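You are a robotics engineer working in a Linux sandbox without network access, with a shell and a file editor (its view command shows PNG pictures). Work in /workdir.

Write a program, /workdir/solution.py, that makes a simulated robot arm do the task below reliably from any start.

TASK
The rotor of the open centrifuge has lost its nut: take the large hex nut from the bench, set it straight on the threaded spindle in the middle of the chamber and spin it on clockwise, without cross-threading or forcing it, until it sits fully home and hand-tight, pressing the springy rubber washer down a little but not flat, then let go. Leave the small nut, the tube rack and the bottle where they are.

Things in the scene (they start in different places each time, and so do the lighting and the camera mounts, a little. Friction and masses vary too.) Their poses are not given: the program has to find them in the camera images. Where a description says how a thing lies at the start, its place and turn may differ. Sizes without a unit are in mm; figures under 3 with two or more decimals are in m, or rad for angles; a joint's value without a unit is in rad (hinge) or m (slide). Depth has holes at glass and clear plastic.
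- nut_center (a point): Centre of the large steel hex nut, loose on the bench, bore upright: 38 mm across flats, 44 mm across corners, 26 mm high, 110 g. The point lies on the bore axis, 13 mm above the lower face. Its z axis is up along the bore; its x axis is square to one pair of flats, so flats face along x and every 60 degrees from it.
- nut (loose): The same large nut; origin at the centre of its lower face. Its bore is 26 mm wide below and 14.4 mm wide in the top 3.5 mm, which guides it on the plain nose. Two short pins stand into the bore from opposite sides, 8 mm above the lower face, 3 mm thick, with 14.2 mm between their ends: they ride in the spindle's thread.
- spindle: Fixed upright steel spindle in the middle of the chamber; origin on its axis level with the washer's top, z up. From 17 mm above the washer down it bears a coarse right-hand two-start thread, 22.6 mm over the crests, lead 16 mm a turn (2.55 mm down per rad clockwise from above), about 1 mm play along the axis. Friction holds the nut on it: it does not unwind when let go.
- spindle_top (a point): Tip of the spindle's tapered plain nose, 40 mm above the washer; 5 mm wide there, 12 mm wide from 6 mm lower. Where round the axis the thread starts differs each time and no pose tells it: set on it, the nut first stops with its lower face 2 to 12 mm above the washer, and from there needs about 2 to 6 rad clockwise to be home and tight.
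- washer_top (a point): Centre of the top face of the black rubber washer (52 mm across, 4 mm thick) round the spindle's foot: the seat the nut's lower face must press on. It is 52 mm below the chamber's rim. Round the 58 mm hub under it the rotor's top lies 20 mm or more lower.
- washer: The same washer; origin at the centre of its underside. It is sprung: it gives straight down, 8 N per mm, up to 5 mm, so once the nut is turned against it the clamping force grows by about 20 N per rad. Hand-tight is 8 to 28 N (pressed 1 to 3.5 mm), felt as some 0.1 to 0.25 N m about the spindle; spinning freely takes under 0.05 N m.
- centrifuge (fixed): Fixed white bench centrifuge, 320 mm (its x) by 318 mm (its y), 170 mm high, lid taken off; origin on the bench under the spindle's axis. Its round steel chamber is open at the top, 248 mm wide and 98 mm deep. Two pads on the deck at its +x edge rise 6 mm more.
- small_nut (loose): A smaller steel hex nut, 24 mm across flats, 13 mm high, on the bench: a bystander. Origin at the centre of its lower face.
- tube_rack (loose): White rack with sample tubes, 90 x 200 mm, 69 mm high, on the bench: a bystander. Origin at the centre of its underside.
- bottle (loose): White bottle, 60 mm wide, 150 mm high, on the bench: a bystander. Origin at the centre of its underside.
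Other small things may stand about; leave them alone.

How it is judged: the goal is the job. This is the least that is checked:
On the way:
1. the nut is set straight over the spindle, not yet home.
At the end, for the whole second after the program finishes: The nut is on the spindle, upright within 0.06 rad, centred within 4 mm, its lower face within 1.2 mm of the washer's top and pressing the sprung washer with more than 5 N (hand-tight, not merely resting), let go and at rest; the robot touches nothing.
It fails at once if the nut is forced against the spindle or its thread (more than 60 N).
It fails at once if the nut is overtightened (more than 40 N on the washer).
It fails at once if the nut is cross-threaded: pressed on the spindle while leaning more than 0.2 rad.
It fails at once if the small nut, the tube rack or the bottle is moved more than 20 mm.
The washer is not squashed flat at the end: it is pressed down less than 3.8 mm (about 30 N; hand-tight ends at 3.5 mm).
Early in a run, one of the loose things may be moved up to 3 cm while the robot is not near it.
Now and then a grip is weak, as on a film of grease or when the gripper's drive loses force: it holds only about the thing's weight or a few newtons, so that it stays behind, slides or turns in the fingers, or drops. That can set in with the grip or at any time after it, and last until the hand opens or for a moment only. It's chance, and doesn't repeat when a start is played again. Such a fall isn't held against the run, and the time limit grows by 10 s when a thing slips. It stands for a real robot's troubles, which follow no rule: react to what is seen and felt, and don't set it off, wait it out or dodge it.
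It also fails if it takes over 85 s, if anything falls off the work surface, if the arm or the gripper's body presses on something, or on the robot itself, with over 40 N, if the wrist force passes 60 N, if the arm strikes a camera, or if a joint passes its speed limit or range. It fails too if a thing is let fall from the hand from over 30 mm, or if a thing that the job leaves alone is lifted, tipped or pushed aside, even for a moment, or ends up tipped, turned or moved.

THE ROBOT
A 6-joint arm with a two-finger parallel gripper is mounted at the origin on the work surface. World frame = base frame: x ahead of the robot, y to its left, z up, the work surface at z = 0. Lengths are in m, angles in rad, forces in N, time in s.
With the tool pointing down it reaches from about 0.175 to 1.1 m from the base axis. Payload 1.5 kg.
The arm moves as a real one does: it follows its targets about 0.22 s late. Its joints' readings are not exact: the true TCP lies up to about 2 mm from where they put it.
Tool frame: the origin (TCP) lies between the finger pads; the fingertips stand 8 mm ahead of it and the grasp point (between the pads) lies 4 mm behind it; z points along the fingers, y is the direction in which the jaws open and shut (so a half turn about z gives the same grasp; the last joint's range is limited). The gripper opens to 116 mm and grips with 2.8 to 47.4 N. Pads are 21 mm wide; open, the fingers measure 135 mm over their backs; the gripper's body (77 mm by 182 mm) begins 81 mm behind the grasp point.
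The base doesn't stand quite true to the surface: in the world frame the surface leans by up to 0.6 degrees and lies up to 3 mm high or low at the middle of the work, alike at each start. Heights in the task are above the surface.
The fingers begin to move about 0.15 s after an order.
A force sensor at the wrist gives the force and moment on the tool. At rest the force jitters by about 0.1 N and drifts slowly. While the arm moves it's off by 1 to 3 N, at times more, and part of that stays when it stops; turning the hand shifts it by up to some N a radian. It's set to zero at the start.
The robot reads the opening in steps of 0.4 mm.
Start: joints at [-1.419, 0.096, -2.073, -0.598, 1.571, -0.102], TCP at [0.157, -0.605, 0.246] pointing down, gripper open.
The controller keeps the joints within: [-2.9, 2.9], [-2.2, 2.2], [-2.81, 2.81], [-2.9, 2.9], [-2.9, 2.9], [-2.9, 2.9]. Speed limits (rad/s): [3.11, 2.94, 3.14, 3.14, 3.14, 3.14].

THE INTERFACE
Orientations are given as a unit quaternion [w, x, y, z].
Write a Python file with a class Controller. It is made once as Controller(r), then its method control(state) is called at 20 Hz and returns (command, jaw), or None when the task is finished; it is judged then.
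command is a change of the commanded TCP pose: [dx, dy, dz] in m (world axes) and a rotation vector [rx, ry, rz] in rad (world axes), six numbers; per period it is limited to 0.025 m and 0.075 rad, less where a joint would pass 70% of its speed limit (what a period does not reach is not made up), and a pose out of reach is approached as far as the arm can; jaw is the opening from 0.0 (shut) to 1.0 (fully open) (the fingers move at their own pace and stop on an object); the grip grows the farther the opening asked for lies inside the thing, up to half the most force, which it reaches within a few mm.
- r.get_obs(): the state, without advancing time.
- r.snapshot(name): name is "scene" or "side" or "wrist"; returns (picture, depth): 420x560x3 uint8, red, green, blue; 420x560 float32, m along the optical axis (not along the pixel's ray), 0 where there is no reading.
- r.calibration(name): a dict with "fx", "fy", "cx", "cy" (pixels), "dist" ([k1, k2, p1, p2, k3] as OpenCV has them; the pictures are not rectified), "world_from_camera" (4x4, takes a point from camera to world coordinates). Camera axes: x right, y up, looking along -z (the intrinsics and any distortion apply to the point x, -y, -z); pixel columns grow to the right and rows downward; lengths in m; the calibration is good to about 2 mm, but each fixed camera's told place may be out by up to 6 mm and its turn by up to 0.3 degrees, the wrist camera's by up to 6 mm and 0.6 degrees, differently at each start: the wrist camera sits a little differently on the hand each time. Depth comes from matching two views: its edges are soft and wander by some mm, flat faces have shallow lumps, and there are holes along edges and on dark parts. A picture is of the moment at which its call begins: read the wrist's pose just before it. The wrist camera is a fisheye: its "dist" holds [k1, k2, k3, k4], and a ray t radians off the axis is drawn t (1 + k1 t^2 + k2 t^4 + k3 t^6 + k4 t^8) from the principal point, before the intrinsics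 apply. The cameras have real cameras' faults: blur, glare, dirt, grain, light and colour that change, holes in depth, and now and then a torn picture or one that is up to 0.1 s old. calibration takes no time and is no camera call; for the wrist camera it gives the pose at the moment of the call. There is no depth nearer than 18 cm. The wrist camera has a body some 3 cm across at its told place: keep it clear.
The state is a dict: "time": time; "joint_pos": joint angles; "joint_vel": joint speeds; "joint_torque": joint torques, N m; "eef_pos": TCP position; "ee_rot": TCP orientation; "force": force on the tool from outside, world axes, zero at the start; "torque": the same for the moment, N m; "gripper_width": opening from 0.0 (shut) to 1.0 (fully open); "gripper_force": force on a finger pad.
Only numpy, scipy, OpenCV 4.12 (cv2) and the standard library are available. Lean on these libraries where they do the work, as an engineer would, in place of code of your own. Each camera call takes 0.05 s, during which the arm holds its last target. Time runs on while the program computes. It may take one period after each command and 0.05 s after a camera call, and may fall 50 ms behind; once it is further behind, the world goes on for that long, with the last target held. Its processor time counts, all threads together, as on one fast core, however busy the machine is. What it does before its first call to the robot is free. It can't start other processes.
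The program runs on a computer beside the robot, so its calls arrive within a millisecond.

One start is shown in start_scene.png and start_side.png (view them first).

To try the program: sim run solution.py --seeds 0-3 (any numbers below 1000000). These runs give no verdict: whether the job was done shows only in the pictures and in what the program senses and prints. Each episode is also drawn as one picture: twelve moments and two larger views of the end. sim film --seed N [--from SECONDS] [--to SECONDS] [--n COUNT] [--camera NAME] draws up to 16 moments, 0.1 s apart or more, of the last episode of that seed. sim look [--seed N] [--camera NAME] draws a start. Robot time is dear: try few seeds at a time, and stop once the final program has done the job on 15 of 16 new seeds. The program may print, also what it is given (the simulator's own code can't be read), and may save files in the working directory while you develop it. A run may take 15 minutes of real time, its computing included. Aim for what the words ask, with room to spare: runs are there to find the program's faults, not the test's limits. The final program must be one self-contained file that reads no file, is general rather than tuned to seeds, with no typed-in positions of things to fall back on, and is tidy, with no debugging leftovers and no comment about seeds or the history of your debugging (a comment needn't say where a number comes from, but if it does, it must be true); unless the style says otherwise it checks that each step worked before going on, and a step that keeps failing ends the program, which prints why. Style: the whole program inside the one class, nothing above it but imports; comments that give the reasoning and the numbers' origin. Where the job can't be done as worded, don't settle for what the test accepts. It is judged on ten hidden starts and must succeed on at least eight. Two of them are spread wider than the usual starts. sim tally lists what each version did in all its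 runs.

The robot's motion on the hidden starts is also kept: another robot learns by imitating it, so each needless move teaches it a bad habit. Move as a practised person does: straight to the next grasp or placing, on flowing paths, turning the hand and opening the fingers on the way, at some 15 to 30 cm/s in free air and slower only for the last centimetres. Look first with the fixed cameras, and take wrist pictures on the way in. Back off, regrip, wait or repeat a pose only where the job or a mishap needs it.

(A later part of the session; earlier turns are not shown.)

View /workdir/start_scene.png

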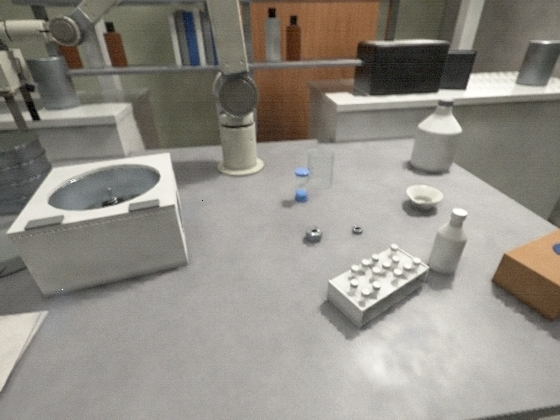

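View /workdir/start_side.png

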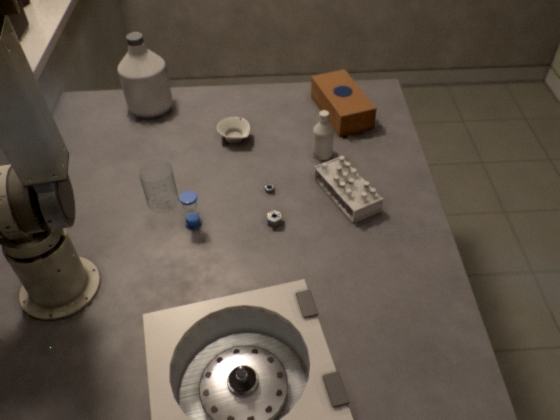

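```bash
cd /workdir; python3 - <<'E'
from ed import *
import ed,re
rep("    TA, TB = 2, 2\n","")
rep(''' "heading": view["heading"],''',"")
rep(''', "heading": self.velocity}''',"}")
rep("        headings = np.array([v[\"heading\"] for v in views])\n","")
cut("    def fit_rotor_and_mount",None,'''    def fit_rotor_and_mount(self):
        """Fits the rotor's place and the wrist camera's true seat to all views of the rotor.

        The camera's error turns with the hand while the rotor stays put, so views at different
        yaws tell them apart. That matters: the camera may be 6 mm off, and the nut has only
        1.2 mm of play on the spindle's nose.
        """
        views, normal = self.rotor_views, self.bench_normal()
        hands, decks, speeds = (np.array([v[key] for v in views]) for key in ("hand", "deck", "speed"))
        rays = np.vstack([v["rays"] for v in views])
        spokes = self.RING_RADIUS * np.exp(1j * np.concatenate([v["angles"] for v in views]))
        owner = np.concatenate([np.full(len(v["rays"]), i) for i, v in enumerate(views)])
        view_mean = (owner == np.arange(len(views))[:, None]) / np.bincount(owner)[:, None]
        # A view is less sure the farther off it was taken and the faster the arm was moving.
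        sigma = 0.0003 + 0.004 * np.hypot(*(hands[:, :2, 3] - self.rotor[:2]).T) + 0.001 * speeds
        # Unknowns, with their expected sizes: the camera's shift and turn, and the rotor's shift.
        spread = np.r_[0.004, 0.004, 0.003, 0.005, 0.005, 0.008, 0.05, 0.05, 0.02]

        def seat(x):
            mount = self.told_mount.copy()
            mount[:3, :3] = Rotation.from_rotvec(x[3:6]).as_matrix() @ mount[:3, :3]
            mount[:3, 3] += x[:3]
            return mount

        def misfit(x):
            """For each view, how far its holes and its deck lie from where they should."""
            cameras = hands @ seat(x)
            turns, origins = cameras[:, :3, :3], cameras[:, :3, 3] - self.rotor - x[6:]
            sights = np.einsum("nij,nj->ni", turns[owner], rays)
            holes = origins[owner] - sights * ((origins[owner] @ normal) / (sights @ normal))[:, None]
            off = view_mean @ (holes[:, :2] @ [1, 1j] - spokes)
            height = (np.einsum("nij,nj->ni", turns, decks) + origins) @ normal - self.RING_BELOW_DECK
            return (np.c_[off.real, off.imag, np.nan_to_num(height) / 2] / sigma[:, None]).ravel()

        # The errors are small, so one linearisation serves. A stale picture is off by centimetres
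        # in x and y at once: reweighting takes the whole view's vote away.
        x, weights = np.zeros(9), np.ones(len(views))
        start, jacobian = misfit(x), approx_fprime(x, misfit, 1e-4)
        for _ in range(12):
            w = np.repeat(weights, 3)
            x = np.linalg.lstsq(np.vstack([jacobian * w[:, None], np.diag(1 / spread)]),
                                np.r_[-start * w, np.zeros(9)], rcond=None)[0]
            weights = 1 / np.sqrt(1 + ((start + jacobian @ x).reshape(-1, 3) ** 2).sum(1) / 3)
        self.mount, self.rotor, self.view_weights = seat(x), self.rotor + x[6:], weights
''')
rep("from scipy import ndimage\n","from scipy import ndimage\nfrom scipy.optimize import approx_fprime\n")
cut("    def look_at_nut(self):","    def look_at_held_nut",'''    def look_at_nut(self):
        """Updates the nut's place, its surroundings and the grasp from a wrist picture."""
        view = self.picture()
        cloud = self.wrist_cloud(view)
        distance = np.hypot(*(cloud - self.nut)[:, :2].T)
        height = (cloud - self.nut) @ self.bench_normal()
        around = (distance < 0.07) & (np.abs(height) < 0.012)
        if around.sum() < 100:
            return
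        # Heights are reckoned from the surface round the nut, as this picture has it.
        floor = self.nut[2] + np.median(height[around])
        bench = self.bench + [0, 0, floor - self.nut_level - self.bench_z(self.nut[:2])]
        heights = self.height_map(cloud[distance < 0.2], bench)
        # The nut may have been moved 3 cm since the survey, which is itself over 1 cm uncertain.
        nearby = self.cell_distances(self.nut) < 0.06
        place, likeness = self.peak(self.nut_likeness(heights - self.nut_level) * nearby)
        if likeness < 0.3:
            if not self.nut_views:
                return
            place = self.nut[:2]
        found = self.measure_nut(view, np.r_[place, floor + self.NUT_HEIGHT], 0.01)
        if found is None:
            return
        foot, earlier = found[0] - [0, 0, self.NUT_HEIGHT], self.nut_views[-2:]
        self.nut_views.append((foot, found[1]))
        # A jump is a stale picture or a moved nut: believe it once a second picture agrees.
        self.nut_is_sure = any(np.linalg.norm(foot - other) < 0.004 for other, _ in earlier)
        if earlier and not self.nut_is_sure:
            return
        self.nut, self.bench = foot, bench
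        self.map = np.where(heights > self.UNSEEN, heights, self.map)
        # Later pictures are nearer and count for more.
        yaws = self.across_flats(sum(vote * 1.5 ** i for i, (_, vote) in enumerate(self.nut_views)))
        if not earlier or self.left() > self.BODY_CLEAR - 1e-4:
            preferred = self.yaw_goal if earlier else self.roomy_yaw
            self.yaw_goal, self.lean_goal, self.room = self.best_grasp(yaws, preferred)
        else:
            self.yaw_goal = yaws[np.argmin(np.abs(yaws - self.yaw_goal))]

''')
cut("        top = self.on_axis(min(height","        # The nearest flats",'''        # A loose nut may spin down the thread by its own weight: watch until it stands still.
        top, before = self.on_axis(self.NUT_HEIGHT), None
        for _ in range(10):
            vote = self.flat_vote(*self.edges(self.picture(), top, 0.004))
            if before is not None and abs(np.angle(vote * np.conj(before))) / 6 < 0.04:
                break
            before = vote
            yield from self.pause(0.1)
        yaws = self.across_flats(vote)
''')
rep("self.turn_needed(height))","self.turn_needed(height / 2))")
cut("        step = step * min(1.0, 0.0245","        self.lean += ",'''        step = step * min(1.0, 0.022 / max(np.linalg.norm(step), 1e-9))
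        # Joint 6 has to make up for joint 1 too, and is held to 0.11 rad a period.
        swing = self.base_angle(self.pos + step) - self.base_angle(self.pos)
        turn = np.clip(np.clip(turn, swing - 0.095, swing + 0.095), -0.07, 0.07)
        before = self.tool_axes(self.yaw, self.lean)
        self.pos, self.velocity, self.yaw = self.pos + step, step / self.DT, self.yaw + turn
''')
s=ed.s
s=re.sub(r'^ *print\("(landed|screwed|final height|search|held|rotor)".*\n','',s,flags=re.M)
s=s.replace("        self.dbg = score.max()\n","")
s=s.replace("first, rate, wrench, loose = self.yaw, 0.0, np.zeros(6), 0","rate, wrench, loose = 0.0, np.zeros(6), 0")
ed.s=s;save()
E
cat -n solution.py | sed -n 1,480p
```

```bash
cd /workdir; cat -n solution.py | sed -n 480,900p
```

```text
     1	from collections import Counter
     2	
     3	import cv2
     4	import numpy as np
     5	from scipy import ndimage
     6	from scipy.optimize import approx_fprime
     7	from scipy.spatial.transform import Rotation
     8	
     9	
    10	class Controller:
    11	    """Takes the large nut from the bench and screws it hand-tight onto the spindle.
    12	
    13	    The fixed cameras give a height map with the nut and the centrifuge in it, good to about
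    14	    1 cm. The wrist camera refines both on the way in. The nut is landed and tightened by feel.
    15	
    16	    The job is a generator that yields one (command, jaw) per period. The tool always points
    17	    down, so the hand's pose is a position and a yaw; yaw = joint 1 - joint 6, never wrapped.
    18	    """
    19	
    20	    DT = 0.05
    21	
    22	    # Sizes from the task (m).
    23	    NUT_HEIGHT, NUT_FLATS, NUT_CORNERS, BORE = 0.026, 0.038, 0.044, 0.0144
    24	    DECK, PADS, CHAMBER_RADIUS, HUB_RADIUS = 0.170, 0.006, 0.124, 0.029
    25	    WASHER_BELOW_DECK, TIP_ABOVE_WASHER = 0.052, 0.040
    26	    LEAD = 0.016 / (2 * np.pi)
    27	    JAW_SPAN, FINGERTIP = 0.116, 0.008
    28	    SIXTH = np.pi / 3
    29	    # The rotor's ring of 12 holes, measured in wrist pictures and their depth.
    30	    RING_RADIUS, RING_BELOW_DECK = 0.070, 0.076
    31	    # Joint 1 trails the TCP's bearing: the start pose shows the tool 64 mm beside the arm's plane.
    32	    SIDE_OFFSET = 0.064
    33	    # The fit of the wrist camera's seat finds it turned about the tool axis by this on average.
    34	    CAMERA_TWIST = 0.017
    35	    BODY_ROW = 252                  # the gripper's body fills the wrist picture from about here down
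    36	    WRIST_RANGE = 2.86              # joint 6 stops at 2.9
    37	
    38	    # Height maps: 4 mm cells over the arm's reach; UNSEEN marks cells without a reading.
    39	    CELL, MAP_CORNER, MAP_SHAPE, UNSEEN = 0.004, np.array([0.0, -0.8]), (275, 400), -1.0
    40	
    41	    EDGE_STEP = 0.0007              # about half a wrist pixel at the nut
    42	
    43	    SPEED, ACCEL = 0.28, 0.6
    44	    TURN_RATE, TURN_ACCEL = 1.4, 4.0    # a period allows 1.5 rad/s
    45	    GRASP_HEIGHT = 0.016            # TCP over the nut's lower face: fingertips 8 mm above it
    46	    APPROACH_GAP = 0.064            # 10 mm a side clear of the nut's corners
    47	    RELEASE_GAP = 0.054             # 5 mm a side, where the nut's place is known
    48	    ANY_HEIGHT = 0.007              # gripping for this height, the pads meet a nut anywhere on the thread
    49	    BODY_CLEAR = 0.09               # this far above a grasp, the gripper's body is above the deck
    50	    GRIP_GAP = 0.026                # well inside the nut, for the full grip
    51	
    52	    # Hand-tight is felt as 0.1 to 0.25 N m: aim at the middle. That span is 20 N, about a radian.
    53	    TIGHT, TIGHT_ENOUGH, TORQUE_PER_RAD = 0.17, 0.13, 0.2
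    54	
    55	    def __init__(self, r):
    56	        cv2.setNumThreads(1)            # processor time counts for all threads together
    57	        self.r = r
    58	        self.steps = self.job()
    59	
    60	    def control(self, state):
    61	        self.state = state
    62	        try:
    63	            return next(self.steps, None)
    64	        except RuntimeError as why:
    65	            print(f"Giving up at {state['time']:.1f} s: {why}")
    66	            return None
    67	
    68	    # ------------------------------------------------------------------ the job
    69	
    70	    def job(self):
    71	        """Each step checks its own outcome and returns the step that has to follow."""
    72	        self.wake_up()
    73	        self.survey()
    74	        step, tries = self.pick, Counter()
    75	        while step:
    76	            tries[step] += 1
    77	            if tries[step] > 5:
    78	                raise RuntimeError(f"the step '{step.__name__}' keeps failing")
    79	            step = yield from step()
    80	
    81	    def wake_up(self):
    82	        self.pos, self.yaw = self.state["eef_pos"].copy(), self.hand_yaw()
    83	        self.yaw_goal, self.turn_rate, self.gap = self.yaw, 0.0, self.JAW_SPAN
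    84	        self.lean = self.lean_goal = 0.0
    85	        self.cal = {name: self.r.calibration(name) for name in ("scene", "side", "wrist")}
    86	        self.told_mount = np.linalg.solve(self.hand_pose(self.state), self.cal["wrist"]["world_from_camera"])
    87	        self.told_mount[:3] = Rotation.from_rotvec([0, 0, self.CAMERA_TWIST]).as_matrix() @ self.told_mount[:3]
    88	        self.mount = self.told_mount
    89	        self.rays = {name: self.pixel_rays(name) for name in self.cal}
    90	        lens = self.cal["wrist"]
    91	        rows, columns = np.indices(self.rays["wrist"].shape[:2])
    92	        self.wrist_middle = np.hypot(rows - lens["cy"], columns - lens["cx"]) < 1.05 * lens["fx"]
    93	        self.rotor_views, self.free_wrenches = [], []
    94	        self.last_picture, self.velocity = -1.0, np.zeros(3)
    95	
    96	    def survey(self):
    97	        """Finds the bench, the centrifuge and the nut with the fixed cameras."""
    98	        clouds = [self.fixed_cloud(name) for name in ("scene", "side")]
    99	        planes = [self.fit_bench(cloud) for cloud in clouds]
   100	        self.bench = np.mean(planes, axis=0)
   101	        self.surveyed_bench = self.bench.copy()
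   102	        self.map = np.maximum(*map(self.height_map, clouds, planes))
   103	        # The centrifuge is a ring of deck with no deck inside it.
   104	        deck = np.abs(self.map - self.DECK) < 0.01
   105	        axis, score = self.peak(self.ring_mean(deck, self.CHAMBER_RADIUS, 0.156)
   106	                                - self.ring_mean(deck, 0, self.CHAMBER_RADIUS - 0.004))
   107	        if score < 0.3:
   108	            raise RuntimeError("the centrifuge is not to be seen")
   109	        self.rotor = np.r_[axis, self.bench_z(axis) + self.DECK - self.RING_BELOW_DECK]
   110	        place, score = self.peak(self.nut_likeness(self.map))
   111	        if score < 0.15:
   112	            raise RuntimeError("the large nut is not to be seen")
   113	        self.nut, self.nut_level = np.r_[place, self.bench_z(place)], 0.0
   114	
   115	    def pick(self):
   116	        """Flies to the nut, looking on the way, and grips it by two flats."""
   117	        self.nut_views, self.nut_is_sure, self.room = [], False, 0.0
   118	        span = np.hypot(*(self.nut - self.pos)[:2])
   119	        # A long flight winds the wrist most of the way back. It stops 30 degrees short of the
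   120	        # roomiest yaw, so that lining up with the flats carries on in the same direction.
   121	        wanted = self.wound_back() - 0.5 if span > 0.3 else self.yaw
   122	        self.roomy_yaw = self.best_grasp(wanted + 0.15 * np.arange(-12, 13), wanted)[0]
   123	        self.yaw_goal = self.roomy_yaw - self.SIXTH / 2 if span > 0.3 else self.yaw
   124	        cruise = max(self.pos[2], self.nut[2] + 0.08, self.over_deck() if span > 0.05 else 0)
   125	        self.plan(self.arch(self.grasp_point(), cruise, self.roomy_yaw))
   126	        pictures = 0
   127	        while not self.arrived():
   128	            self.note_free_wrench()
   129	            above = self.state["eef_pos"] - self.nut
   130	            if np.hypot(*above[:2]) < 0.2:
   131	                self.gap = self.APPROACH_GAP
   132	                # Lower down the nut is too near for depth.
   133	                if above[2] > 0.05 and self.picture_due(0.25):
   134	                    pictures += 1
   135	                    self.look_at_nut()
   136	                    self.goal = self.grasp_point()
   137	            elif self.rotor_in_view() and self.picture_due(0.25):
   138	                self.look_at_rotor()
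   139	            if pictures > 24:
   140	                if self.nut_is_sure:
   141	                    raise RuntimeError("there is no room for the hand round the nut")
   142	                return self.find_lost_nut
   143	            yield self.advance(stop_short=self.approach_gate())
   144	        yield from self.pause(0.1)
   145	        firm = yield from self.grip()
   146	        if not firm and self.has_nut():
   147	            print("The grip is weak: taking it afresh.")
   148	            yield from self.release()
   149	            firm = yield from self.grip()
   150	        if not firm:
   151	            return self.find_lost_nut
   152	        self.look_at_held_nut()
   153	        return self.carry
   154	
   155	    def approach_gate(self):
   156	        """How far short of the nut the hand must stay for now; a gate once passed stays open."""
   157	        # The body's corners lie 0.1 m from the axes it turns and leans about.
   158	        swing = (0.1 * (abs(self.yaw_goal - self.yaw) + abs(self.lean_goal - self.lean))
   159	                 + np.linalg.norm(self.goal - self.path[-1] - self.shift))
   160	        if self.left() > self.BODY_CLEAR - 1e-4 and not (self.nut_is_sure and swing < self.room - 0.002):
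   161	            return self.BODY_CLEAR
   162	        # The fingers go down beside the nut only once they are lined up with it.
   163	        if self.left() > 0.05 - 1e-4 and not (self.nut_is_sure and self.lined_up(0.003, 0.15)):
   164	            return 0.05
   165	        return 0.0
   166	
   167	    def carry(self):
   168	        """Takes the nut to just over the spindle's tip and finishes winding the wrist back."""
   169	        # A leaning hand needs up to 0.3 rad more of joint 6 for the same yaw.
   170	        yaw = self.wound_back() - (0.3 if self.lean_goal else 0.0)
   171	        over_tip = self.TIP_ABOVE_WASHER + 0.005
   172	        cruise = max(self.over_deck() + self.GRASP_HEIGHT, self.pos[2] + 0.02)
   173	        self.plan(self.arch(self.on_spindle(over_tip, yaw), cruise, yaw, 0.06))
   174	        earlier, pictures, sure = len(self.rotor_views), 0, False
   175	        while not (sure and self.left() < 0.01 and self.lined_up(0.001, 0.05)):
   176	            if not self.has_nut():
   177	                return self.find_lost_nut
   178	            self.note_free_wrench()
   179	            # No turning until the hand has risen clear of what stands round the nut.
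   180	            self.yaw_goal = yaw if self.along > min(self.BODY_CLEAR, self.left()) else self.yaw
   181	            if (np.hypot(*(self.state["eef_pos"] - self.rotor)[:2]) < 0.06
   182	                    and self.picture_due(0.2)):
   183	                pictures += 1
   184	                if self.look_at_rotor():
   185	                    self.goal = self.on_spindle(over_tip, yaw)
   186	                    sure = np.sum(self.view_weights[earlier:] > 0.6) >= 2
   187	                if pictures > 12 and not sure:
   188	                    raise RuntimeError("the wrist camera cannot place the spindle")
   189	            yield self.advance()
   190	        return self.land
   191	
   192	    def land(self):
   193	        """Lowers the nut over the spindle's nose until its pins rest on the thread."""
   194	        self.fit_wrench_bias()
   195	        wrench, self.give, waited = np.zeros(6), np.zeros((2, 3)), 0
   196	        height = self.nut_height(self.pos)
   197	        while True:
   198	            reached = self.nut_height(self.state["eef_pos"])
   199	            # The thread stops the nut above the washer; if it has not, the nut is slipping.
   200	            if not self.has_nut() or height < -0.004:
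   201	                return (yield from self.regrip_at(self.ANY_HEIGHT))
   202	            if reached > 0.035:         # the pins have not come down to the tip yet
   203	                self.note_free_wrench()
   204	                self.fit_wrench_bias()
   205	            wrench += 0.6 * (self.wrench() - wrench)
   206	            # Brushing the nose's cone pushes mostly sideways; the thread pushes up.
   207	            if wrench[2] > min(2.0 + 0.6 * np.hypot(*wrench[:2]), 8.0):
   208	                break
   209	            # Near, slow views are the surest, and until 17 mm the nut still has room to shift.
   210	            if 0.025 < reached < 0.045 and self.picture_due(0.3):
   211	                self.look_at_rotor()
   212	            # 6 mm/s where the thread can be met, so that the arm's lag adds little force.
   213	            speed = np.clip(0.006 + 4 * (height - 0.013), 0.006, 0.045)
   214	            # The tip finds its way between the pins from 4.6 mm off: let the arm settle first.
   215	            astray = np.hypot(*(self.state["eef_pos"] - self.pos)[:2])
   216	            if reached > 0.035 and height < 0.036 and astray > 0.002 and waited < 10:
   217	                speed, waited = 0.01, waited + 1
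   218	            height -= speed * self.DT
   219	            yield self.feel_along_spindle(height, 0.0, wrench)
   220	        # Even a nut that has slid to the fingertips meets the thread lower than this.
   221	        if reached > 0.029:
   222	            print("The nut stands on the spindle's tip: lifting it to look again.")
   223	            return self.carry
   224	        yield self.feel_along_spindle(max(height, reached - 0.0015), 0.0, wrench)
   225	        return self.regrip if self.lean_goal else self.screw
   226	
   227	    def screw(self):
   228	        """Turns the nut clockwise down the thread until the torque says hand-tight."""
   229	        rate, wrench, loose = 0.0, np.zeros(6), 0
   230	        while True:
   231	            loose = 0 if self.grip_is_firm() else loose + 1
   232	            if loose >= 3:
   233	                return self.regrip
   234	            wrench += 0.6 * (self.wrench() - wrench)
   235	            # The arm lags, so part of the turn still wanted is already on its way.
   236	            missing = (self.TIGHT - self.tightness(wrench)) / self.TORQUE_PER_RAD - (self.hand_yaw() - self.yaw)
   237	            room = self.yaw - self.state["joint_pos"][0] + self.WRIST_RANGE
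   238	            if min(missing, room) <= 0:
   239	                break
   240	            rate = min(rate + 2.5 * self.DT, self.TURN_RATE, 0.2 + 3 * min(missing, room))
   241	            # Follow the lead, resting lightly on the thread. The joints stick when they reverse,
   242	            # so back up only from a real push. The floor keeps the fingertips off the washer.
   243	            sink = max(self.LEAD * rate + 0.0004 * (1.0 - wrench[2]), min(0.0003 * (7.0 - wrench[2]), 0))
   244	            height = max(self.nut_height(self.pos) - sink * self.DT, -0.007)
   245	            yield self.feel_along_spindle(height, -rate * self.DT, wrench)
   246	        torques = []
   247	        for _ in range(5):
   248	            yield self.move()
   249	            torques.append(self.tightness(self.wrench()))
   250	        torque = np.mean(torques[2:])
   251	        if not self.grip_is_firm():
   252	            return self.regrip
   253	        if torque > self.TIGHT_ENOUGH:
   254	            return self.let_go
   255	        return self.screw if room > 0.2 else self.turn_back
   256	
   257	    def turn_needed(self, height):
   258	        """The way down the thread, 0.4 rad of play, 0.9 rad of tightening and a reserve."""
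   259	        return max(height, -0.001) / self.LEAD + 1.7
   260	
   261	    def turn_back(self):
   262	        """The wrist's travel is used up: lets go, turns back by whole flats and grips again."""
   263	        needed = self.turn_needed(self.nut_height(self.state["eef_pos"]))
   264	        yield from self.release()
   265	        flats = np.clip(np.round(needed / self.SIXTH), 1, 5)
   266	        yield from self.hand_to(self.nut_height(self.pos), self.yaw + flats * self.SIXTH)
   267	        return (yield from self.grip_on_spindle())
   268	
   269	    def regrip(self):
   270	        return (yield from self.regrip_at(min(self.nut_height(self.pos), self.ANY_HEIGHT)))
   271	
   272	    def regrip_at(self, height):
   273	        """After a slip or a leaning grasp: lets go, looks how the flats lie and grips upright."""
   274	        print(f"Taking a fresh grip on the spindle at {self.state['time']:.1f} s.")
   275	        yield from self.release()
   276	        if self.lean_goal:
   277	            upright = [0, 0, self.grasp_point()[2] - self.nut[2], 1]
   278	            self.lean_goal, self.held_in_camera = 0.0, np.linalg.solve(self.mount, upright)
   279	        yield from self.hand_to(height, self.yaw)
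   280	        # A loose nut may spin down the thread by its own weight: watch until it stands still.
   281	        top, before = self.on_axis(self.NUT_HEIGHT), None
   282	        for _ in range(10):
   283	            vote = self.flat_vote(*self.edges(self.picture(), top, 0.004))
   284	            if before is not None and abs(np.angle(vote * np.conj(before))) / 6 < 0.04:
   285	                break
   286	            before = vote
   287	            yield from self.pause(0.1)
   288	        yaws = self.across_flats(vote)
   289	        # The nearest flats that leave the wrist travel enough, or else as much as there is.
   290	        yaws = yaws[yaws < self.wound_back()]
   291	        wanted = max(self.yaw, self.wound_back() - 2 * self.WRIST_RANGE + self.turn_needed(height / 2))
   292	        yield from self.hand_to(height, yaws[np.argmin(np.abs(yaws - wanted))])
   293	        return (yield from self.grip_on_spindle())
   294	
   295	    def hand_to(self, height, yaw):
   296	        """Moves the open hand along and about the spindle."""
   297	        self.yaw_goal, self.turn_rate = yaw, 0.0
   298	        while self.misturn() > 0.002 or abs(height - self.nut_height(self.pos)) > 0.0002:
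   299	            self.note_free_wrench()
   300	            now = self.nut_height(self.pos)
   301	            yield self.feel_along_spindle(now + np.clip(height - now, -0.003, 0.003),
   302	                                          self.turn_step(self.DT), np.zeros(6))
   303	        for _ in range(10):
   304	            yield self.move()
   305	            self.note_free_wrench()
   306	            if abs(self.hand_yaw() - yaw) < 0.06 and abs(self.state["eef_pos"][2] - self.pos[2]) < 0.003:
   307	                break
   308	
   309	    def grip_on_spindle(self):
   310	        self.fit_wrench_bias(zero_from=3)
   311	        if (yield from self.grip()):
   312	            return self.screw
   313	        return self.regrip if self.has_nut() else self.find_lost_nut
   314	
   315	    def let_go(self):
   316	        """Opens the hand, lifts it clear of the spindle and checks that the nut is seated."""
   317	        yield from self.release()
   318	        self.yaw_goal = self.yaw
   319	        self.plan(np.array([self.pos, self.pos + [0, 0, 0.06]]))
   320	        while not self.arrived():
   321	            yield self.advance()
   322	        # A second picture guards against a stale one. No reading leaves the torque's word standing.
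   323	        for _ in range(2):
   324	            yield from self.pause(0.2)
   325	            height = self.height_on_spindle(self.picture())
   326	            if not height > 0.0015:
   327	                print("The nut is home and hand-tight.")
   328	                return None
   329	        print("The nut stands clear of the washer: going back to it.")
   330	        return self.return_to_spindle
   331	
   332	    def find_lost_nut(self):
   333	        """Stops, and looks with all cameras for the nut on the bench, the rotor and the deck."""
   334	        print(f"The nut is not in the hand at {self.state['time']:.1f} s: looking for it.")
   335	        yield from self.brake()
   336	        yield from self.release()
   337	        in_chamber = np.hypot(*(self.pos - self.rotor)[:2]) < self.CHAMBER_RADIUS
   338	        # High enough for the wrist camera's depth.
   339	        rise = (self.over_deck() if in_chamber else self.nut[2] + 0.08) - self.pos[2]
   340	        if rise > 0.005:
   341	            self.yaw_goal = self.yaw
   342	            self.plan(np.array([self.pos, self.pos + [0, 0, rise]]))
   343	            while not self.arrived():
   344	                yield self.advance()
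   345	        radius = self.cell_distances(self.rotor)
   346	        on_rotor = self.DECK - self.RING_BELOW_DECK
   347	        shelves = ((0.0, radius > 0.16), (self.DECK, (radius > self.CHAMBER_RADIUS) & (radius < 0.22)),
   348	                   (on_rotor, (radius > self.HUB_RADIUS + 0.012) & (radius < 0.09)))
   349	        for _ in range(3):
   350	            yield from self.pause(0.25)
   351	            view = self.picture()
   352	            clouds = [self.fixed_cloud(name) for name in ("scene", "side")]
   353	            planes = [self.fit_bench(cloud) for cloud in clouds] + [self.bench]
   354	            clouds.append(self.wrist_cloud(view))
   355	            tips = self.state["eef_pos"] - [0, 0, self.FINGERTIP + 0.01]
   356	            clouds = [c[(c[:, 2] < tips[2]) | (np.hypot(*(c - tips)[:, :2].T) > 0.1)] for c in clouds]
   357	            heights = np.max(list(map(self.height_map, clouds, planes)), axis=0)
   358	            found = [(*self.peak(self.nut_likeness(heights - level) * where), level)
   359	                     for level, where in shelves]
   360	            place, likeness, level = max(found, key=lambda f: f[1])
   361	            if in_chamber and self.height_on_spindle(view) > -0.01:
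   362	                return self.return_to_spindle
   363	            if likeness > 0.35:
   364	                self.nut, self.nut_level = np.r_[place, self.bench_z(place) + level], level
   365	                return self.pick
   366	        raise RuntimeError("the nut is nowhere to be seen standing upright")
   367	
   368	    def return_to_spindle(self):
   369	        """The nut is loose on the spindle: goes down round it with the hand open."""
   370	        self.give, self.yaw_goal = np.zeros((2, 3)), min(self.yaw, self.wound_back() - 0.3)
   371	        self.plan(self.arch(self.on_spindle(0.03, self.yaw_goal), self.pos[2], self.yaw_goal, 0.06))
   372	        while not self.arrived():
   373	            yield self.advance()
   374	        return (yield from self.regrip_at(self.ANY_HEIGHT))
   375	
   376	    # ------------------------------------------------------------------ gripper
   377	
   378	    def opening(self):
   379	        return self.state["gripper_width"] * self.JAW_SPAN
   380	
   381	    def has_nut(self):
   382	        return self.NUT_FLATS - 0.002 < self.opening() < self.NUT_CORNERS + 0.001
   383	
   384	    def grip_is_firm(self):
   385	        """A nut that turns in the fingers prises them apart; a full grip reads 23.7 N."""
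   386	        return (self.has_nut() and self.opening() < self.gripped_at + 0.0011
   387	                and self.state["gripper_force"] > 12)
   388	
   389	    def grip(self):
   390	        """Shuts the jaws; true once they press firmly on two flats."""
   391	        self.gap, still = self.GRIP_GAP, 0
   392	        for period in range(30):
   393	            before = self.opening()
   394	            yield self.move()
   395	            # 2.5 mm over the flats' width is a nut 7 degrees askew.
   396	            self.gripped_at = min(self.opening(), self.NUT_FLATS + 0.0014)
   397	            if self.grip_is_firm():
   398	                return True
   399	            still = still + 1 if abs(self.opening() - before) < 0.0002 else 0
   400	            if period > 6 and still >= 3:
   401	                break
   402	        return False
   403	
   404	    def release(self):
   405	        self.gap = self.RELEASE_GAP
   406	        for _ in range(30):
   407	            yield self.move()
   408	            if self.opening() > self.NUT_CORNERS + 0.003:
   409	                return
   410	        raise RuntimeError("the gripper does not open")
   411	
   412	    # ------------------------------------------------------------------ geometry
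   413	
   414	    def hand_yaw(self):
   415	        """Exact from the jaws' direction, which stays level; the joints tell which whole turn."""
   416	        rough = self.state["joint_pos"][0] - self.state["joint_pos"][5]
   417	        jaws = self.hand_pose(self.state)[:3, 1]
   418	        return rough + np.angle((1j * jaws[0] - jaws[1]) * np.exp(-1j * rough))
   419	
   420	    @staticmethod
   421	    def hand_pose(state):
   422	        pose = np.eye(4)
   423	        pose[:3, :3] = Rotation.from_quat(state["ee_rot"], scalar_first=True).as_matrix()
   424	        pose[:3, 3] = state["eef_pos"]
   425	        return pose
   426	
   427	    @staticmethod
   428	    def tool_axes(yaw, lean):
   429	        """Pointing down, tipped by `lean` about the jaws' axis toward the wrist camera's side."""
   430	        return Rotation.from_euler("ZYX", [yaw, lean, np.pi]).as_matrix()
   431	
   432	    def base_angle(self, point):
   433	        return np.arctan2(point[1], point[0]) - np.arcsin(self.SIDE_OFFSET / np.hypot(*point[:2]))
   434	
   435	    def bench_z(self, xy):
   436	        return xy @ self.bench[:2] + self.bench[2]
   437	
   438	    def bench_normal(self):
   439	        return np.r_[-self.bench[:2], 1.0]
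   440	
   441	    def grasp_point(self):
   442	        """Wrist and fixed cameras are about equally unsure of the bench's height: go halfway."""
   443	        surveyed = np.r_[self.nut[:2], 1] @ self.surveyed_bench + self.nut_level
   444	        # Leaning dips one corner of the fingertips.
   445	        return np.r_[self.nut[:2], (self.nut[2] + surveyed) / 2 + self.GRASP_HEIGHT + 0.006 * abs(self.lean_goal)]
   446	
   447	    def wound_back(self):
   448	        """The yaw over the spindle that leaves the wrist's whole travel for screwing."""
   449	        return self.base_angle(self.rotor) + self.WRIST_RANGE
   450	
   451	    def over_deck(self):
   452	        """A height 22 mm clear of the centrifuge's pads, the tallest thing on the way."""
   453	        return self.rotor[2] + self.RING_BELOW_DECK + self.PADS + 0.022
   454	
   455	    def on_axis(self, height):
   456	        """The point on the spindle's axis `height` above the washer."""
   457	        rise = self.RING_BELOW_DECK - self.WASHER_BELOW_DECK + height
   458	        return self.rotor + rise * self.bench_normal()
   459	
   460	    def on_spindle(self, height, yaw):
   461	        """The TCP that holds the nut's lower face there."""
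   462	        return self.on_axis(height) - self.tool_axes(yaw, self.lean) @ (self.mount @ self.held_in_camera)[:3]
   463	
   464	    def across_flats(self, vote):
   465	        """The yaws at which the jaws, which shut along the tool's y, meet two flats squarely."""
   466	        return np.angle(vote) / 6 + np.pi / 2 + self.SIXTH * np.arange(-7, 7)
   467	
   468	    def nut_height(self, tcp):
   469	        return tcp[2] - self.on_spindle(0.0, 0.0)[2]
   470	
   471	    # ------------------------------------------------------------------ motion
   472	
   473	    def move(self, step=(0, 0, 0), turn=0.0):
   474	        """One period's command, kept inside its limits so that self.pos stays the true target."""
   475	        step = np.asarray(step, float)
   476	        step = step * min(1.0, 0.022 / max(np.linalg.norm(step), 1e-9))
   477	        # Joint 6 has to make up for joint 1 too, and is held to 0.11 rad a period.
   478	        swing = self.base_angle(self.pos + step) - self.base_angle(self.pos)
   479	        turn = np.clip(np.clip(turn, swing - 0.095, swing + 0.095), -0.07, 0.07)
   480	        before = self.tool_axes(self.yaw, self.lean)
```

```text
   480	        before = self.tool_axes(self.yaw, self.lean)
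   481	        self.pos, self.velocity, self.yaw = self.pos + step, step / self.DT, self.yaw + turn
   482	        self.lean += np.clip(0.3 * (self.lean_goal - self.lean), -0.025, 0.025)
   483	        rotation = Rotation.from_matrix(self.tool_axes(self.yaw, self.lean) @ before.T)
   484	        return np.r_[step, rotation.as_rotvec()], self.gap / self.JAW_SPAN
   485	
   486	    def pause(self, seconds):
   487	        for _ in range(round(seconds / self.DT)):
   488	            yield self.move()
   489	
   490	    def brake(self):
   491	        speed = np.linalg.norm(self.velocity)
   492	        direction = self.velocity / max(speed, 1e-9)
   493	        for slower in np.arange(min(speed, self.SPEED) - 0.06, 0, -0.06):
   494	            yield self.move(direction * slower * self.DT)
   495	
   496	    def feel_along_spindle(self, height, turn, wrench):
   497	        """Moves the nut along and about the spindle's axis, giving way to side forces over 2 N."""
   498	        # An error in the spindle's place stays put in the world; one in the nut's place turns with
   499	        # the hand. Both are learned slowly, since a quick answer makes the sticky joints hunt.
   500	        axes, side = self.tool_axes(self.yaw + turn, 0.0), np.r_[wrench[:2], 0.0]
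   501	        push = side * (1 - 2.0 / max(np.linalg.norm(side), 2.0)) * self.DT
   502	        self.give += [0.00015 * push, 0.0003 * push @ axes]
   503	        target = self.on_spindle(height, self.yaw + turn) + self.give[0] + axes @ self.give[1]
   504	        return self.move(target - self.pos, turn)
   505	
   506	    def arch(self, end, cruise, end_yaw, last_bend=None):
   507	        """Up, across at the cruising height and down, with the widest bends that are clear."""
   508	        start, free_space = self.pos, self.free_space()
   509	        span = np.hypot(*(end - start)[:2])
   510	        along = np.r_[(end - start)[:2] / max(span, 1e-6), 0]
   511	        up, t = np.array([0, 0, 1.0]), np.linspace(0, 1, 25)[:, None]
   512	
   513	        def bend(foot, direction, yaw, widths):
   514	            corner = np.r_[foot[:2], max(cruise, foot[2])]
   515	            # The lowest 5 cm stay vertical, to clear the nut and what stands next to it.
   516	            low = foot + up * min(0.05, 0.4 * (corner[2] - foot[2]))
   517	            for width in widths:
   518	                curve = ((1 - t) ** 2 * low + 2 * t * (1 - t) * corner
   519	                         + t ** 2 * (corner + direction * min(width, span / 2)))
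   520	                # Clear by 5 cm, since a thing may get moved by 3, or no tighter than straight up.
   521	                hand = self.hand_points(yaw, self.lean)
   522	                bent = curve[4:22:3, None]
   523	                straight = foot + up * (bent[..., 2:] - foot[2])
   524	                if np.all(self.clearance(free_space, bent + hand)
   525	                          > np.minimum(0.05, self.clearance(free_space, straight + hand) - 0.003)):
   526	                    break
   527	            return np.vstack([foot, curve])
   528	
   529	        widths = (0.25, 0.15, 0.08, 0.02)
   530	        rise = bend(start, along, self.yaw, widths) if cruise > start[2] + 0.002 else [start]
   531	        fall = bend(end, -along, end_yaw, [last_bend] if last_bend else widths)
   532	        return np.vstack([rise, fall[::-1]])
   533	
   534	    def plan(self, points):
   535	        """Starts a path. Its end may be moved on the way by setting self.goal."""
   536	        lengths = np.r_[0, np.cumsum(np.linalg.norm(np.diff(points, axis=0), axis=1))]
   537	        self.marks = np.linspace(0, lengths[-1], 200)
   538	        self.path = np.column_stack([np.interp(self.marks, lengths, c) for c in points.T])
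   539	        # Slow for bends, and early enough before them.
   540	        heading = np.gradient(self.path, self.marks, axis=0)
   541	        curvature = np.linalg.norm(np.gradient(heading, self.marks, axis=0), axis=1)
   542	        limit = np.minimum(self.SPEED ** 2, 1.5 * self.ACCEL / (curvature + 1e-6))
   543	        braking = 2 * self.ACCEL * self.marks
   544	        self.limit = np.sqrt(np.minimum.accumulate((limit + braking)[::-1])[::-1] - braking)
   545	        self.goal, self.shift = points[-1].copy(), np.zeros(3)
   546	        self.along, self.speed, self.turn_rate = 0.0, 0.0, 0.0
   547	        self.clock = self.r.get_obs()["time"] - self.DT
   548	
   549	    def left(self):
   550	        return self.marks[-1] - self.along
   551	
   552	    def misturn(self):
   553	        return max(abs(self.yaw_goal - self.yaw), abs(self.lean_goal - self.lean))
   554	
   555	    def lined_up(self, distance, angle):
   556	        return np.linalg.norm(self.goal - self.path[-1] - self.shift) < distance and self.misturn() < angle
   557	
   558	    def arrived(self):
   559	        return self.left() < 1e-5 and self.lined_up(0.0003, 0.005)
   560	
   561	    def advance(self, stop_short=0.0):
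   562	        """One step along the path; time spent on a picture is made up, so the motion flows on."""
   563	        now = self.r.get_obs()["time"]
   564	        dt, self.clock = np.clip(now - self.clock, self.DT, 0.085), now
   565	        room = max(self.left() - stop_short, 0.0)
   566	        self.speed = min(self.speed + self.ACCEL * dt, np.interp(self.along, self.marks, self.limit),
   567	                         np.sqrt(self.ACCEL * room), 0.03 + 3.0 * room)
   568	        self.along += min(self.speed * dt, room)
   569	        self.shift += (self.goal - self.path[-1] - self.shift) * min(1.0, 7 * dt)
   570	        target = [np.interp(self.along, self.marks, c) for c in self.path.T] + self.shift
   571	        return self.move(target - self.pos, self.turn_step(dt))
   572	
   573	    def turn_step(self, dt):
   574	        """This period's share of a smooth turn to the yaw goal."""
   575	        miss, change = self.yaw_goal - self.yaw, self.TURN_ACCEL * dt
   576	        wanted = min(self.TURN_RATE, np.sqrt(self.TURN_ACCEL * abs(miss)), abs(miss) / self.DT)
   577	        self.turn_rate += np.clip(np.sign(miss) * wanted - self.turn_rate, -change, change)
   578	        return self.turn_rate * self.DT
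   579	
   580	    # ------------------------------------------------------------------ room for the hand
   581	
   582	    def free_space(self):
   583	        """Heights above the nut's seat, and for each a map of the distance to things that tall."""
   584	        heights = cv2.medianBlur(cv2.morphologyEx(self.map, cv2.MORPH_CLOSE, np.ones((2, 2))), 3)
   585	        # A patch that no camera reads may be glassware: count it as tall as a beaker.
   586	        unseen = ndimage.binary_opening(heights == self.UNSEEN, iterations=2)
   587	        heights = np.where(unseen, 0.12, heights) - self.nut_level
   588	        # The fixed cameras smear the nut itself over some 5 cm, the wrist camera much less.
   589	        itself = self.cell_distances(self.nut) < (0.032 if self.nut_views else 0.05)
   590	        heights[itself & (unseen | (heights < self.NUT_HEIGHT + 0.012))] = 0
   591	        levels = np.arange(0.008, 0.18, 0.012)
   592	        maps = [cv2.distanceTransform((heights < level).astype(np.uint8), cv2.DIST_L2, 5) for level in levels]
   593	        # What reaches one level may reach almost to the next.
   594	        return self.nut[2] + levels + 0.008, np.minimum(np.array(maps), 100) * self.CELL
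   595	
   596	    def hand_points(self, yaw, lean):
   597	        """Points on the underside of the hand, from the TCP, in world axes.
   598	
   599	        Seen in the fixed cameras' depth, the 77 mm of the gripper's body are a slab of 44 mm and
   600	        a lump on the side away from the wrist camera.
   601	        """
   602	        gap = self.APPROACH_GAP / 2
   603	        half = [(x, gap + y, z) for x in (-0.0105, 0.0105) for y in (0, 0.012)
   604	                for z in (self.FINGERTIP, -0.03, -0.06)]
   605	        half += [(x, gap + 0.04, -0.085) for x in (-0.015, 0.015)]
   606	        half += [(x, y, -0.095) for x in (-0.022, 0.022) for y in (0, 0.03, 0.06, 0.091)]
   607	        half += [(-0.056, 0, -0.085), (-0.056, 0.018, -0.085), (-0.04, 0.055, -0.09)]
   608	        camera = self.mount[:3, 3] + [(x, y, 0.016) for x in (-0.016, 0.016) for y in (-0.016, 0.016)]
   609	        return np.vstack([half, np.multiply(half, [1, -1, 1]), camera]) @ self.tool_axes(yaw, lean).T
   610	
   611	    def clearance(self, free_space, points):
   612	        """Least distance to any mapped thing, for each set of points."""
   613	        tops, maps = free_space
   614	        cells = np.rint((points[..., :2] - self.MAP_CORNER) / self.CELL).astype(int)
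   615	        cells = np.clip(cells, 0, np.subtract(self.MAP_SHAPE, 1))
   616	        beside = np.moveaxis(maps[:, cells[..., 0], cells[..., 1]], 0, -1)
   617	        return np.hypot(beside, np.maximum(points[..., 2:] - tops, 0)).min(axis=(-2, -1))
   618	
   619	    def best_grasp(self, yaws, preferred):
   620	        """The (yaw, lean, clearance) that best trades room for the hand against needless motion."""
   621	        options = np.array([(yaw, lean) for yaw in yaws for lean in (0, 0.2, -0.2, 0.35, -0.35)
   622	                            if abs(self.base_angle(self.nut) - yaw) < self.WRIST_RANGE - 0.1 - abs(lean)])
   623	        hands = self.grasp_point() + np.array([self.hand_points(*option) for option in options])
   624	        room = self.clearance(self.free_space(), hands)
   625	        # Turning by one flat pays below some 17 mm of room. Leaning, which is for a nut close by
   626	        # the centrifuge's wall, costs a regrip and pays below some 12 mm.
   627	        lean = np.abs(options[:, 1])
   628	        cost = np.exp(-room / 0.012) + 0.15 * np.abs(options[:, 0] - preferred) + 0.2 * (lean > 0) + 0.3 * lean
   629	        best = cost.argmin()
   630	        return *options[best], room[best]
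   631	
   632	    # ------------------------------------------------------------------ force
   633	
   634	    def raw_wrench(self):
   635	        return np.r_[self.state["force"], self.state["torque"]]
   636	
   637	    def yaw_terms(self):
   638	        return np.array([1.0, np.cos(self.hand_yaw()), np.sin(self.hand_yaw())])
   639	
   640	    def note_free_wrench(self):
   641	        self.free_wrenches.append((np.r_[self.yaw_terms(), self.has_nut()], self.raw_wrench(), self.lean))
   642	
   643	    def fit_wrench_bias(self, zero_from=8):
   644	        """The sensor's error is a sinusoid of the hand's yaw: learn it from the moves in free air."""
   645	        terms, readings, leans = map(np.array, zip(*self.free_wrenches))
   646	        upright = np.abs(leans) < 0.02
   647	        # The fourth term takes up the nut's weight; the last few samples set the zero.
   648	        self.bias = np.linalg.lstsq(terms[upright], readings[upright], rcond=None)[0][:3]
   649	        self.bias[0] += np.mean((readings - terms[:, :3] @ self.bias)[-zero_from:], axis=0)
   650	
   651	    def wrench(self):
   652	        return self.raw_wrench() - self.yaw_terms() @ self.bias
   653	
   654	    @staticmethod
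   655	    def tightness(wrench):
   656	        """The torque less the friction caused by the hand's own push: about 3 mN m a newton."""
   657	        return wrench[5] - 0.003 * (max(np.hypot(*wrench[:2]) - 2, 0) + max(wrench[2] - 4, 0))
   658	
   659	    # ------------------------------------------------------------------ cameras and height maps
   660	
   661	    def lens(self, name):
   662	        c = self.cal[name]
   663	        return np.array([[c["fx"], 0, c["cx"]], [0, c["fy"], c["cy"]], [0, 0, 1]]), np.asarray(c["dist"])
   664	
   665	    def pixel_rays(self, name):
   666	        """Each pixel's ray at unit depth, in camera axes; undistorted on a coarse grid for speed."""
   667	        grid = np.dstack(np.meshgrid(np.arange(-2.5, 564, 4), np.arange(-2.5, 424, 4)))
   668	        undistort = cv2.fisheye.undistortPoints if name == "wrist" else cv2.undistortPoints
   669	        flat = undistort(grid.reshape(-1, 1, 2), *self.lens(name)).reshape(grid.shape)
   670	        flat = cv2.resize(flat.astype(np.float32), None, fx=4, fy=4)[4:424, 4:564]
   671	        return np.dstack([flat[..., 0], -flat[..., 1], -np.ones_like(flat[..., 0])])
   672	
   673	    def fixed_cloud(self, name):
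   674	        depth = self.r.snapshot(name)[1]
   675	        camera = self.cal[name]["world_from_camera"].astype(np.float32)
   676	        seen = depth > 0
   677	        return (self.rays[name][seen] * depth[seen, None]) @ camera[:3, :3].T + camera[:3, 3]
   678	
   679	    @staticmethod
   680	    def fit_bench(cloud):
   681	        """The bench as z = a x + b y + c, which takes up the camera's own height and tilt errors."""
   682	        points = cloud[::23]
   683	        points = points[(np.abs(points[:, 2]) < 0.025) & (np.hypot(*points[:, :2].T) < 1.0)]
   684	        terms, z = np.c_[points[:, :2], np.ones(len(points))], points[:, 2]
   685	        keep = np.ones(len(z), bool)
   686	        for tolerance in (0.01, 0.006, 0.004, 0.004):
   687	            plane = np.linalg.lstsq(terms[keep], z[keep], rcond=None)[0]
   688	            keep = np.abs(terms @ plane - z) < tolerance
   689	        return plane
   690	
   691	    def height_map(self, cloud, plane):
   692	        """The highest reading over each cell; what is well above the centrifuge is the arm."""
   693	        heights = (cloud[:, 2] - cloud[:, :2] @ plane[:2] - plane[2]).astype(np.float32)
   694	        i, j = np.rint((cloud[:, :2] - self.MAP_CORNER) / self.CELL).astype(int).T
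   695	        keep = ((i >= 0) & (i < self.MAP_SHAPE[0]) & (j >= 0) & (j < self.MAP_SHAPE[1])
   696	                & (heights > -0.02) & (heights < 0.22))
   697	        grid = np.full(self.MAP_SHAPE, self.UNSEEN, np.float32)
   698	        np.maximum.at(grid.ravel(), i[keep] * self.MAP_SHAPE[1] + j[keep], heights[keep])
   699	        return grid
   700	
   701	    def ring_mean(self, mask, inner, outer):
   702	        n = int(outer / self.CELL) + 1
   703	        radius = np.hypot(*np.mgrid[-n:n + 1, -n:n + 1]) * self.CELL
   704	        ring = ((radius >= inner) & (radius <= outer)).astype(np.float32)
   705	        return cv2.filter2D(mask.astype(np.float32), -1, ring / ring.sum(), borderType=cv2.BORDER_CONSTANT)
   706	
   707	    def peak(self, scores):
   708	        cell = np.unravel_index(scores.argmax(), scores.shape)
   709	        return self.MAP_CORNER + np.array(cell) * self.CELL, scores[cell]
   710	
   711	    def cell_distances(self, point):
   712	        x, y = (self.MAP_CORNER[k] + self.CELL * np.arange(self.MAP_SHAPE[k]) - point[k] for k in (0, 1))
   713	        return np.hypot(x[:, None], y)
   714	
   715	    def nut_likeness(self, heights):
   716	        """Near 1 on a patch of the nut's size and height that stands free."""
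   717	        return (self.ring_mean(np.abs(heights - self.NUT_HEIGHT) < 0.008, 0, 0.02)
   718	                - self.ring_mean(heights > self.NUT_HEIGHT + 0.01, 0, 0.026)
   719	                - 1.5 * self.ring_mean(heights > 0.016, 0.03, 0.04))
   720	
   721	    # ------------------------------------------------------------------ wrist camera
   722	
   723	    def picture_due(self, interval):
   724	        return self.state["time"] - self.last_picture >= interval - 1e-3
   725	
   726	    def picture(self):
   727	        state = self.r.get_obs()
   728	        colour, depth = self.r.snapshot("wrist")
   729	        self.last_picture = state["time"]
   730	        # Logarithms make contrast independent of the light.
   731	        grey = np.log(cv2.cvtColor(colour, cv2.COLOR_RGB2GRAY).astype(np.float32) + 8)
   732	        return {"hand": self.hand_pose(state), "grey": grey, "depth": depth,
   733	                "free": self.free_of_hand(state["gripper_width"] * self.JAW_SPAN, depth.shape),
   734	                "speed": np.linalg.norm(state["joint_vel"][:3])}
   735	
   736	    def free_of_hand(self, gap, shape):
   737	        """1 where the wrist picture shows neither the gripper's body nor a finger."""
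   738	        free = np.ones(shape, np.uint8)
   739	        free[self.BODY_ROW:] = 0
   740	        for side in (-1, 1):
   741	            corners = np.array([[x, side * (gap / 2 + y), z] for x in (-0.012, 0.012)
   742	                                for y in (-0.001, 0.012) for z in (-0.085, self.FINGERTIP)])
   743	            outline = cv2.convexHull(np.rint(self.project(corners, self.mount)).astype(np.int32))
   744	            cv2.fillConvexPoly(free, outline, 0)
   745	        return free
   746	
   747	    def wrist_cloud(self, view):
   748	        """World points within about 55 degrees of the wrist camera's axis, without the fingers."""
   749	        camera, rays, depth = view["hand"] @ self.mount, self.rays["wrist"], view["depth"]
   750	        # Depth smears some pixels beyond a finger's outline.
   751	        seen = (depth > 0) & (cv2.erode(view["free"], np.ones((11, 11))) > 0) & self.wrist_middle
   752	        return (rays[seen] * depth[seen, None]) @ camera[:3, :3].T + camera[:3, 3]
   753	
   754	    def project(self, points, camera):
   755	        local = (points.reshape(-1, 3) - camera[:3, 3]) @ camera[:3, :3]
   756	        flat = local[:, :2] * [1, -1] / np.maximum(-local[:, 2:], 1e-3)
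   757	        pixels = cv2.fisheye.distortPoints(flat[:, None], *self.lens("wrist"))
   758	        return pixels.reshape(*points.shape[:-1], 2).astype(np.float32)
   759	
   760	    def overhead(self, view, centre, n, step):
   761	        """The picture as seen from straight above in a level plane: rows along x, columns along y.
   762	
   763	        Also returns where the hand does not hide that plane.
   764	        """
   765	        offsets = np.dstack(np.mgrid[-n:n + 1, -n:n + 1]) * step
   766	        points = centre + np.dstack([offsets, offsets @ self.bench[:2]])
   767	        pixels = self.project(points, view["hand"] @ self.mount)
   768	        return (cv2.remap(view["grey"], pixels, None, cv2.INTER_CUBIC),
   769	                cv2.remap(view["free"], pixels, None, cv2.INTER_NEAREST) > 0)
   770	
   771	    def edges(self, view, centre, reach):
   772	        """Places round a nut near `centre`, and the brightness slope at each, both as x + iy."""
   773	        n = int((reach + 0.026) / self.EDGE_STEP)
   774	        patch, free = self.overhead(view, centre, n, self.EDGE_STEP)
   775	        patch = cv2.GaussianBlur(patch, (0, 0), 1.0)
   776	        slope = (cv2.Sobel(patch, -1, 0, 1) + 1j * cv2.Sobel(patch, -1, 1, 0)) / 8 * free
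   777	        k = np.arange(-n, n + 1) * self.EDGE_STEP
   778	        # Saturated, so that glints count for no more than plain edges.
   779	        return k[:, None] + 1j * k, slope / (np.abs(slope) + 0.04)
   780	
   781	    @staticmethod
   782	    def flat_vote(place, slope):
   783	        """A hexagon's edges face six ways, so their sixth powers agree: six times a flat's angle."""
   784	        outward = np.cos(np.angle(slope) - np.angle(place)) ** 2 > 0.6
   785	        outline = slope[(np.abs(place) > 0.013) & (np.abs(place) < 0.023) & outward]
   786	        weight = np.abs(outline) ** 2
   787	        return np.sum(weight * np.exp(6j * np.angle(outline))) / (weight.sum() + 1e-9)
   788	
   789	    def measure_nut(self, view, top, reach):
   790	        """The centre of the nut's top face within `reach` of `top`, and its flat vote; or None."""
   791	        # Seen aslant, the bore's dark part is centred halfway down its 3.5 mm lip.
   792	        place, slope = self.edges(view, top - [0, 0, 0.00175], reach)
   793	        # The bore is a dark spot: brightness rises outward all round its edge.
   794	        k = np.arange(-18, 19) * self.EDGE_STEP
   795	        spoke = k[:, None] + 1j * k
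   796	        ring = np.exp(-((np.abs(spoke) - 1.05 * self.BORE / 2) / 0.0015) ** 2)
   797	        ring = ring / ring.sum() * np.exp(1j * np.angle(spoke))
   798	        score = sum(cv2.filter2D(part(slope).astype(np.float32), -1, part(ring))
   799	                    for part in (np.real, np.imag)) * (np.abs(place) < reach)
   800	        if score.max() < 0.3:
   801	            return None
   802	        excess = score - 0.7 * score.max()
   803	        spots, _ = ndimage.label(excess > 0)
   804	        centre = np.average(place, weights=excess * (spots == spots.flat[score.argmax()]))
   805	        return top + [centre.real, centre.imag, 0], self.flat_vote(place - centre, slope)
   806	
   807	    def look_at_nut(self):
   808	        """Updates the nut's place, its surroundings and the grasp from a wrist picture."""
   809	        view = self.picture()
   810	        cloud = self.wrist_cloud(view)
   811	        distance = np.hypot(*(cloud - self.nut)[:, :2].T)
   812	        height = (cloud - self.nut) @ self.bench_normal()
   813	        around = (distance < 0.07) & (np.abs(height) < 0.012)
   814	        if around.sum() < 100:
   815	            return
   816	        # Heights are reckoned from the surface round the nut, as this picture has it.
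   817	        floor = self.nut[2] + np.median(height[around])
   818	        bench = self.bench + [0, 0, floor - self.nut_level - self.bench_z(self.nut[:2])]
   819	        heights = self.height_map(cloud[distance < 0.2], bench)
   820	        # The nut may have been moved 3 cm since the survey, which is itself over 1 cm uncertain.
   821	        nearby = self.cell_distances(self.nut) < 0.06
   822	        place, likeness = self.peak(self.nut_likeness(heights - self.nut_level) * nearby)
   823	        if likeness < 0.3:
   824	            if not self.nut_views:
   825	                return
   826	            place = self.nut[:2]
   827	        found = self.measure_nut(view, np.r_[place, floor + self.NUT_HEIGHT], 0.01)
   828	        if found is None:
   829	            return
   830	        foot, earlier = found[0] - [0, 0, self.NUT_HEIGHT], self.nut_views[-2:]
   831	        self.nut_views.append((foot, found[1]))
   832	        # A jump is a stale picture or a moved nut: believe it once a second picture agrees.
   833	        self.nut_is_sure = any(np.linalg.norm(foot - other) < 0.004 for other, _ in earlier)
   834	        if earlier and not self.nut_is_sure:
   835	            return
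   836	        self.nut, self.bench = foot, bench
   837	        self.map = np.where(heights > self.UNSEEN, heights, self.map)
   838	        # Later pictures are nearer and count for more.
   839	        yaws = self.across_flats(sum(vote * 1.5 ** i for i, (_, vote) in enumerate(self.nut_views)))
   840	        if not earlier or self.left() > self.BODY_CLEAR - 1e-4:
   841	            preferred = self.yaw_goal if earlier else self.roomy_yaw
   842	            self.yaw_goal, self.lean_goal, self.room = self.best_grasp(yaws, preferred)
   843	        else:
   844	            self.yaw_goal = yaws[np.argmin(np.abs(yaws - self.yaw_goal))]
   845	
   846	    def look_at_held_nut(self):
   847	        """Notes where the gripped nut sits, as the wrist camera sees it.
   848	
   849	        Kept in the camera's axes, the place stays right when the camera's seat is refined.
   850	        """
   851	        view = self.picture()
   852	        top = self.nut + [0, 0, self.NUT_HEIGHT]
   853	        found = self.measure_nut(view, top, 0.007)
   854	        foot = (found[0] if found else top) - [0, 0, self.NUT_HEIGHT]
   855	        self.held_in_camera = np.linalg.solve(view["hand"] @ self.mount, np.r_[foot, 1])
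   856	
   857	    def height_on_spindle(self, view):
   858	        """Height over the washer of the lower face of a nut on the spindle, by the wrist's depth.
   859	
   860	        A bare spindle shows the washer instead of the nut's top, and so reads far below zero.
   861	        """
   862	        cloud = self.wrist_cloud(view) - self.on_axis(self.NUT_HEIGHT)
   863	        ring = np.abs(np.hypot(*cloud[:, :2].T) - 0.015) < 0.003
   864	        return np.median(cloud[ring, 2]) if ring.sum() > 15 else np.nan
   865	
   866	    def rotor_in_view(self):
   867	        """True if the rotor lies ahead of the gripper's body and is not seen too slantwise."""
   868	        camera = self.hand_pose(self.state) @ self.mount
   869	        to_rotor = self.rotor - camera[:3, 3]
   870	        return (np.hypot(*to_rotor[:2]) < -1.4 * to_rotor[2]
   871	                and self.project(self.rotor, camera)[1] < 245)
   872	
   873	    def look_at_rotor(self):
   874	        """Finds the rotor's ring of holes, which is centred on the spindle, in a wrist picture."""
   875	        view = self.picture()
   876	        camera = view["hand"] @ self.mount
   877	        n, step, w = 115, 0.001, 7
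   878	        patch, free = self.overhead(view, self.rotor, n, step)
   879	        # A hole is a spot that is darker than its surroundings in every direction.
   880	        soft = cv2.GaussianBlur(patch, (0, 0), 3)
   881	        xx, yy, xy = (cv2.Sobel(soft, -1, *order) for order in ((2, 0), (0, 2), (1, 1)))
   882	        spot = (xx + yy) / 2 - np.hypot((xx - yy) / 2, xy)
   883	        free = cv2.erode(free.astype(np.uint8), np.ones((2 * w + 1,) * 2), borderValue=0) > 0
   884	        peaks = np.argwhere((spot == ndimage.maximum_filter(spot, w)) & (spot > 0.01) & free)
   885	        if len(peaks) < 5:
   886	            return False
   887	        disc = cv2.getStructuringElement(cv2.MORPH_ELLIPSE, (2 * w + 1,) * 2)
   888	        dark = cv2.morphologyEx(patch, cv2.MORPH_BLACKHAT, disc)
   889	        spots = []
   890	        for i, j in peaks:
   891	            window = dark[i - w:i + w + 1, j - w:j + w + 1] * disc
   892	            weight = np.clip(window - 0.35 * window.max(), 0, 0.35 * window.max()) + 1e-9
   893	            spots.append(np.add(ndimage.center_of_mass(weight), (i - w - n, j - w - n)))
   894	        spots = np.array(spots) @ [step, 1j * step]
   895	        # Try centres one ring radius from each spot: at the right one the spots lie 30 degrees apart.
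   896	        centres = (spots[:, None] + self.RING_RADIUS * np.exp(2j * np.pi * np.arange(90) / 90)).ravel()
   897	        centres = np.r_[0, centres[np.abs(centres) < 0.038]]
   898	        spokes = spots - centres[:, None]
   899	        votes = np.exp(-((np.abs(spokes) - self.RING_RADIUS) / 0.004) ** 2 + 12j * np.angle(spokes)).sum(1)
   900	        best = np.abs(votes).argmax()
```

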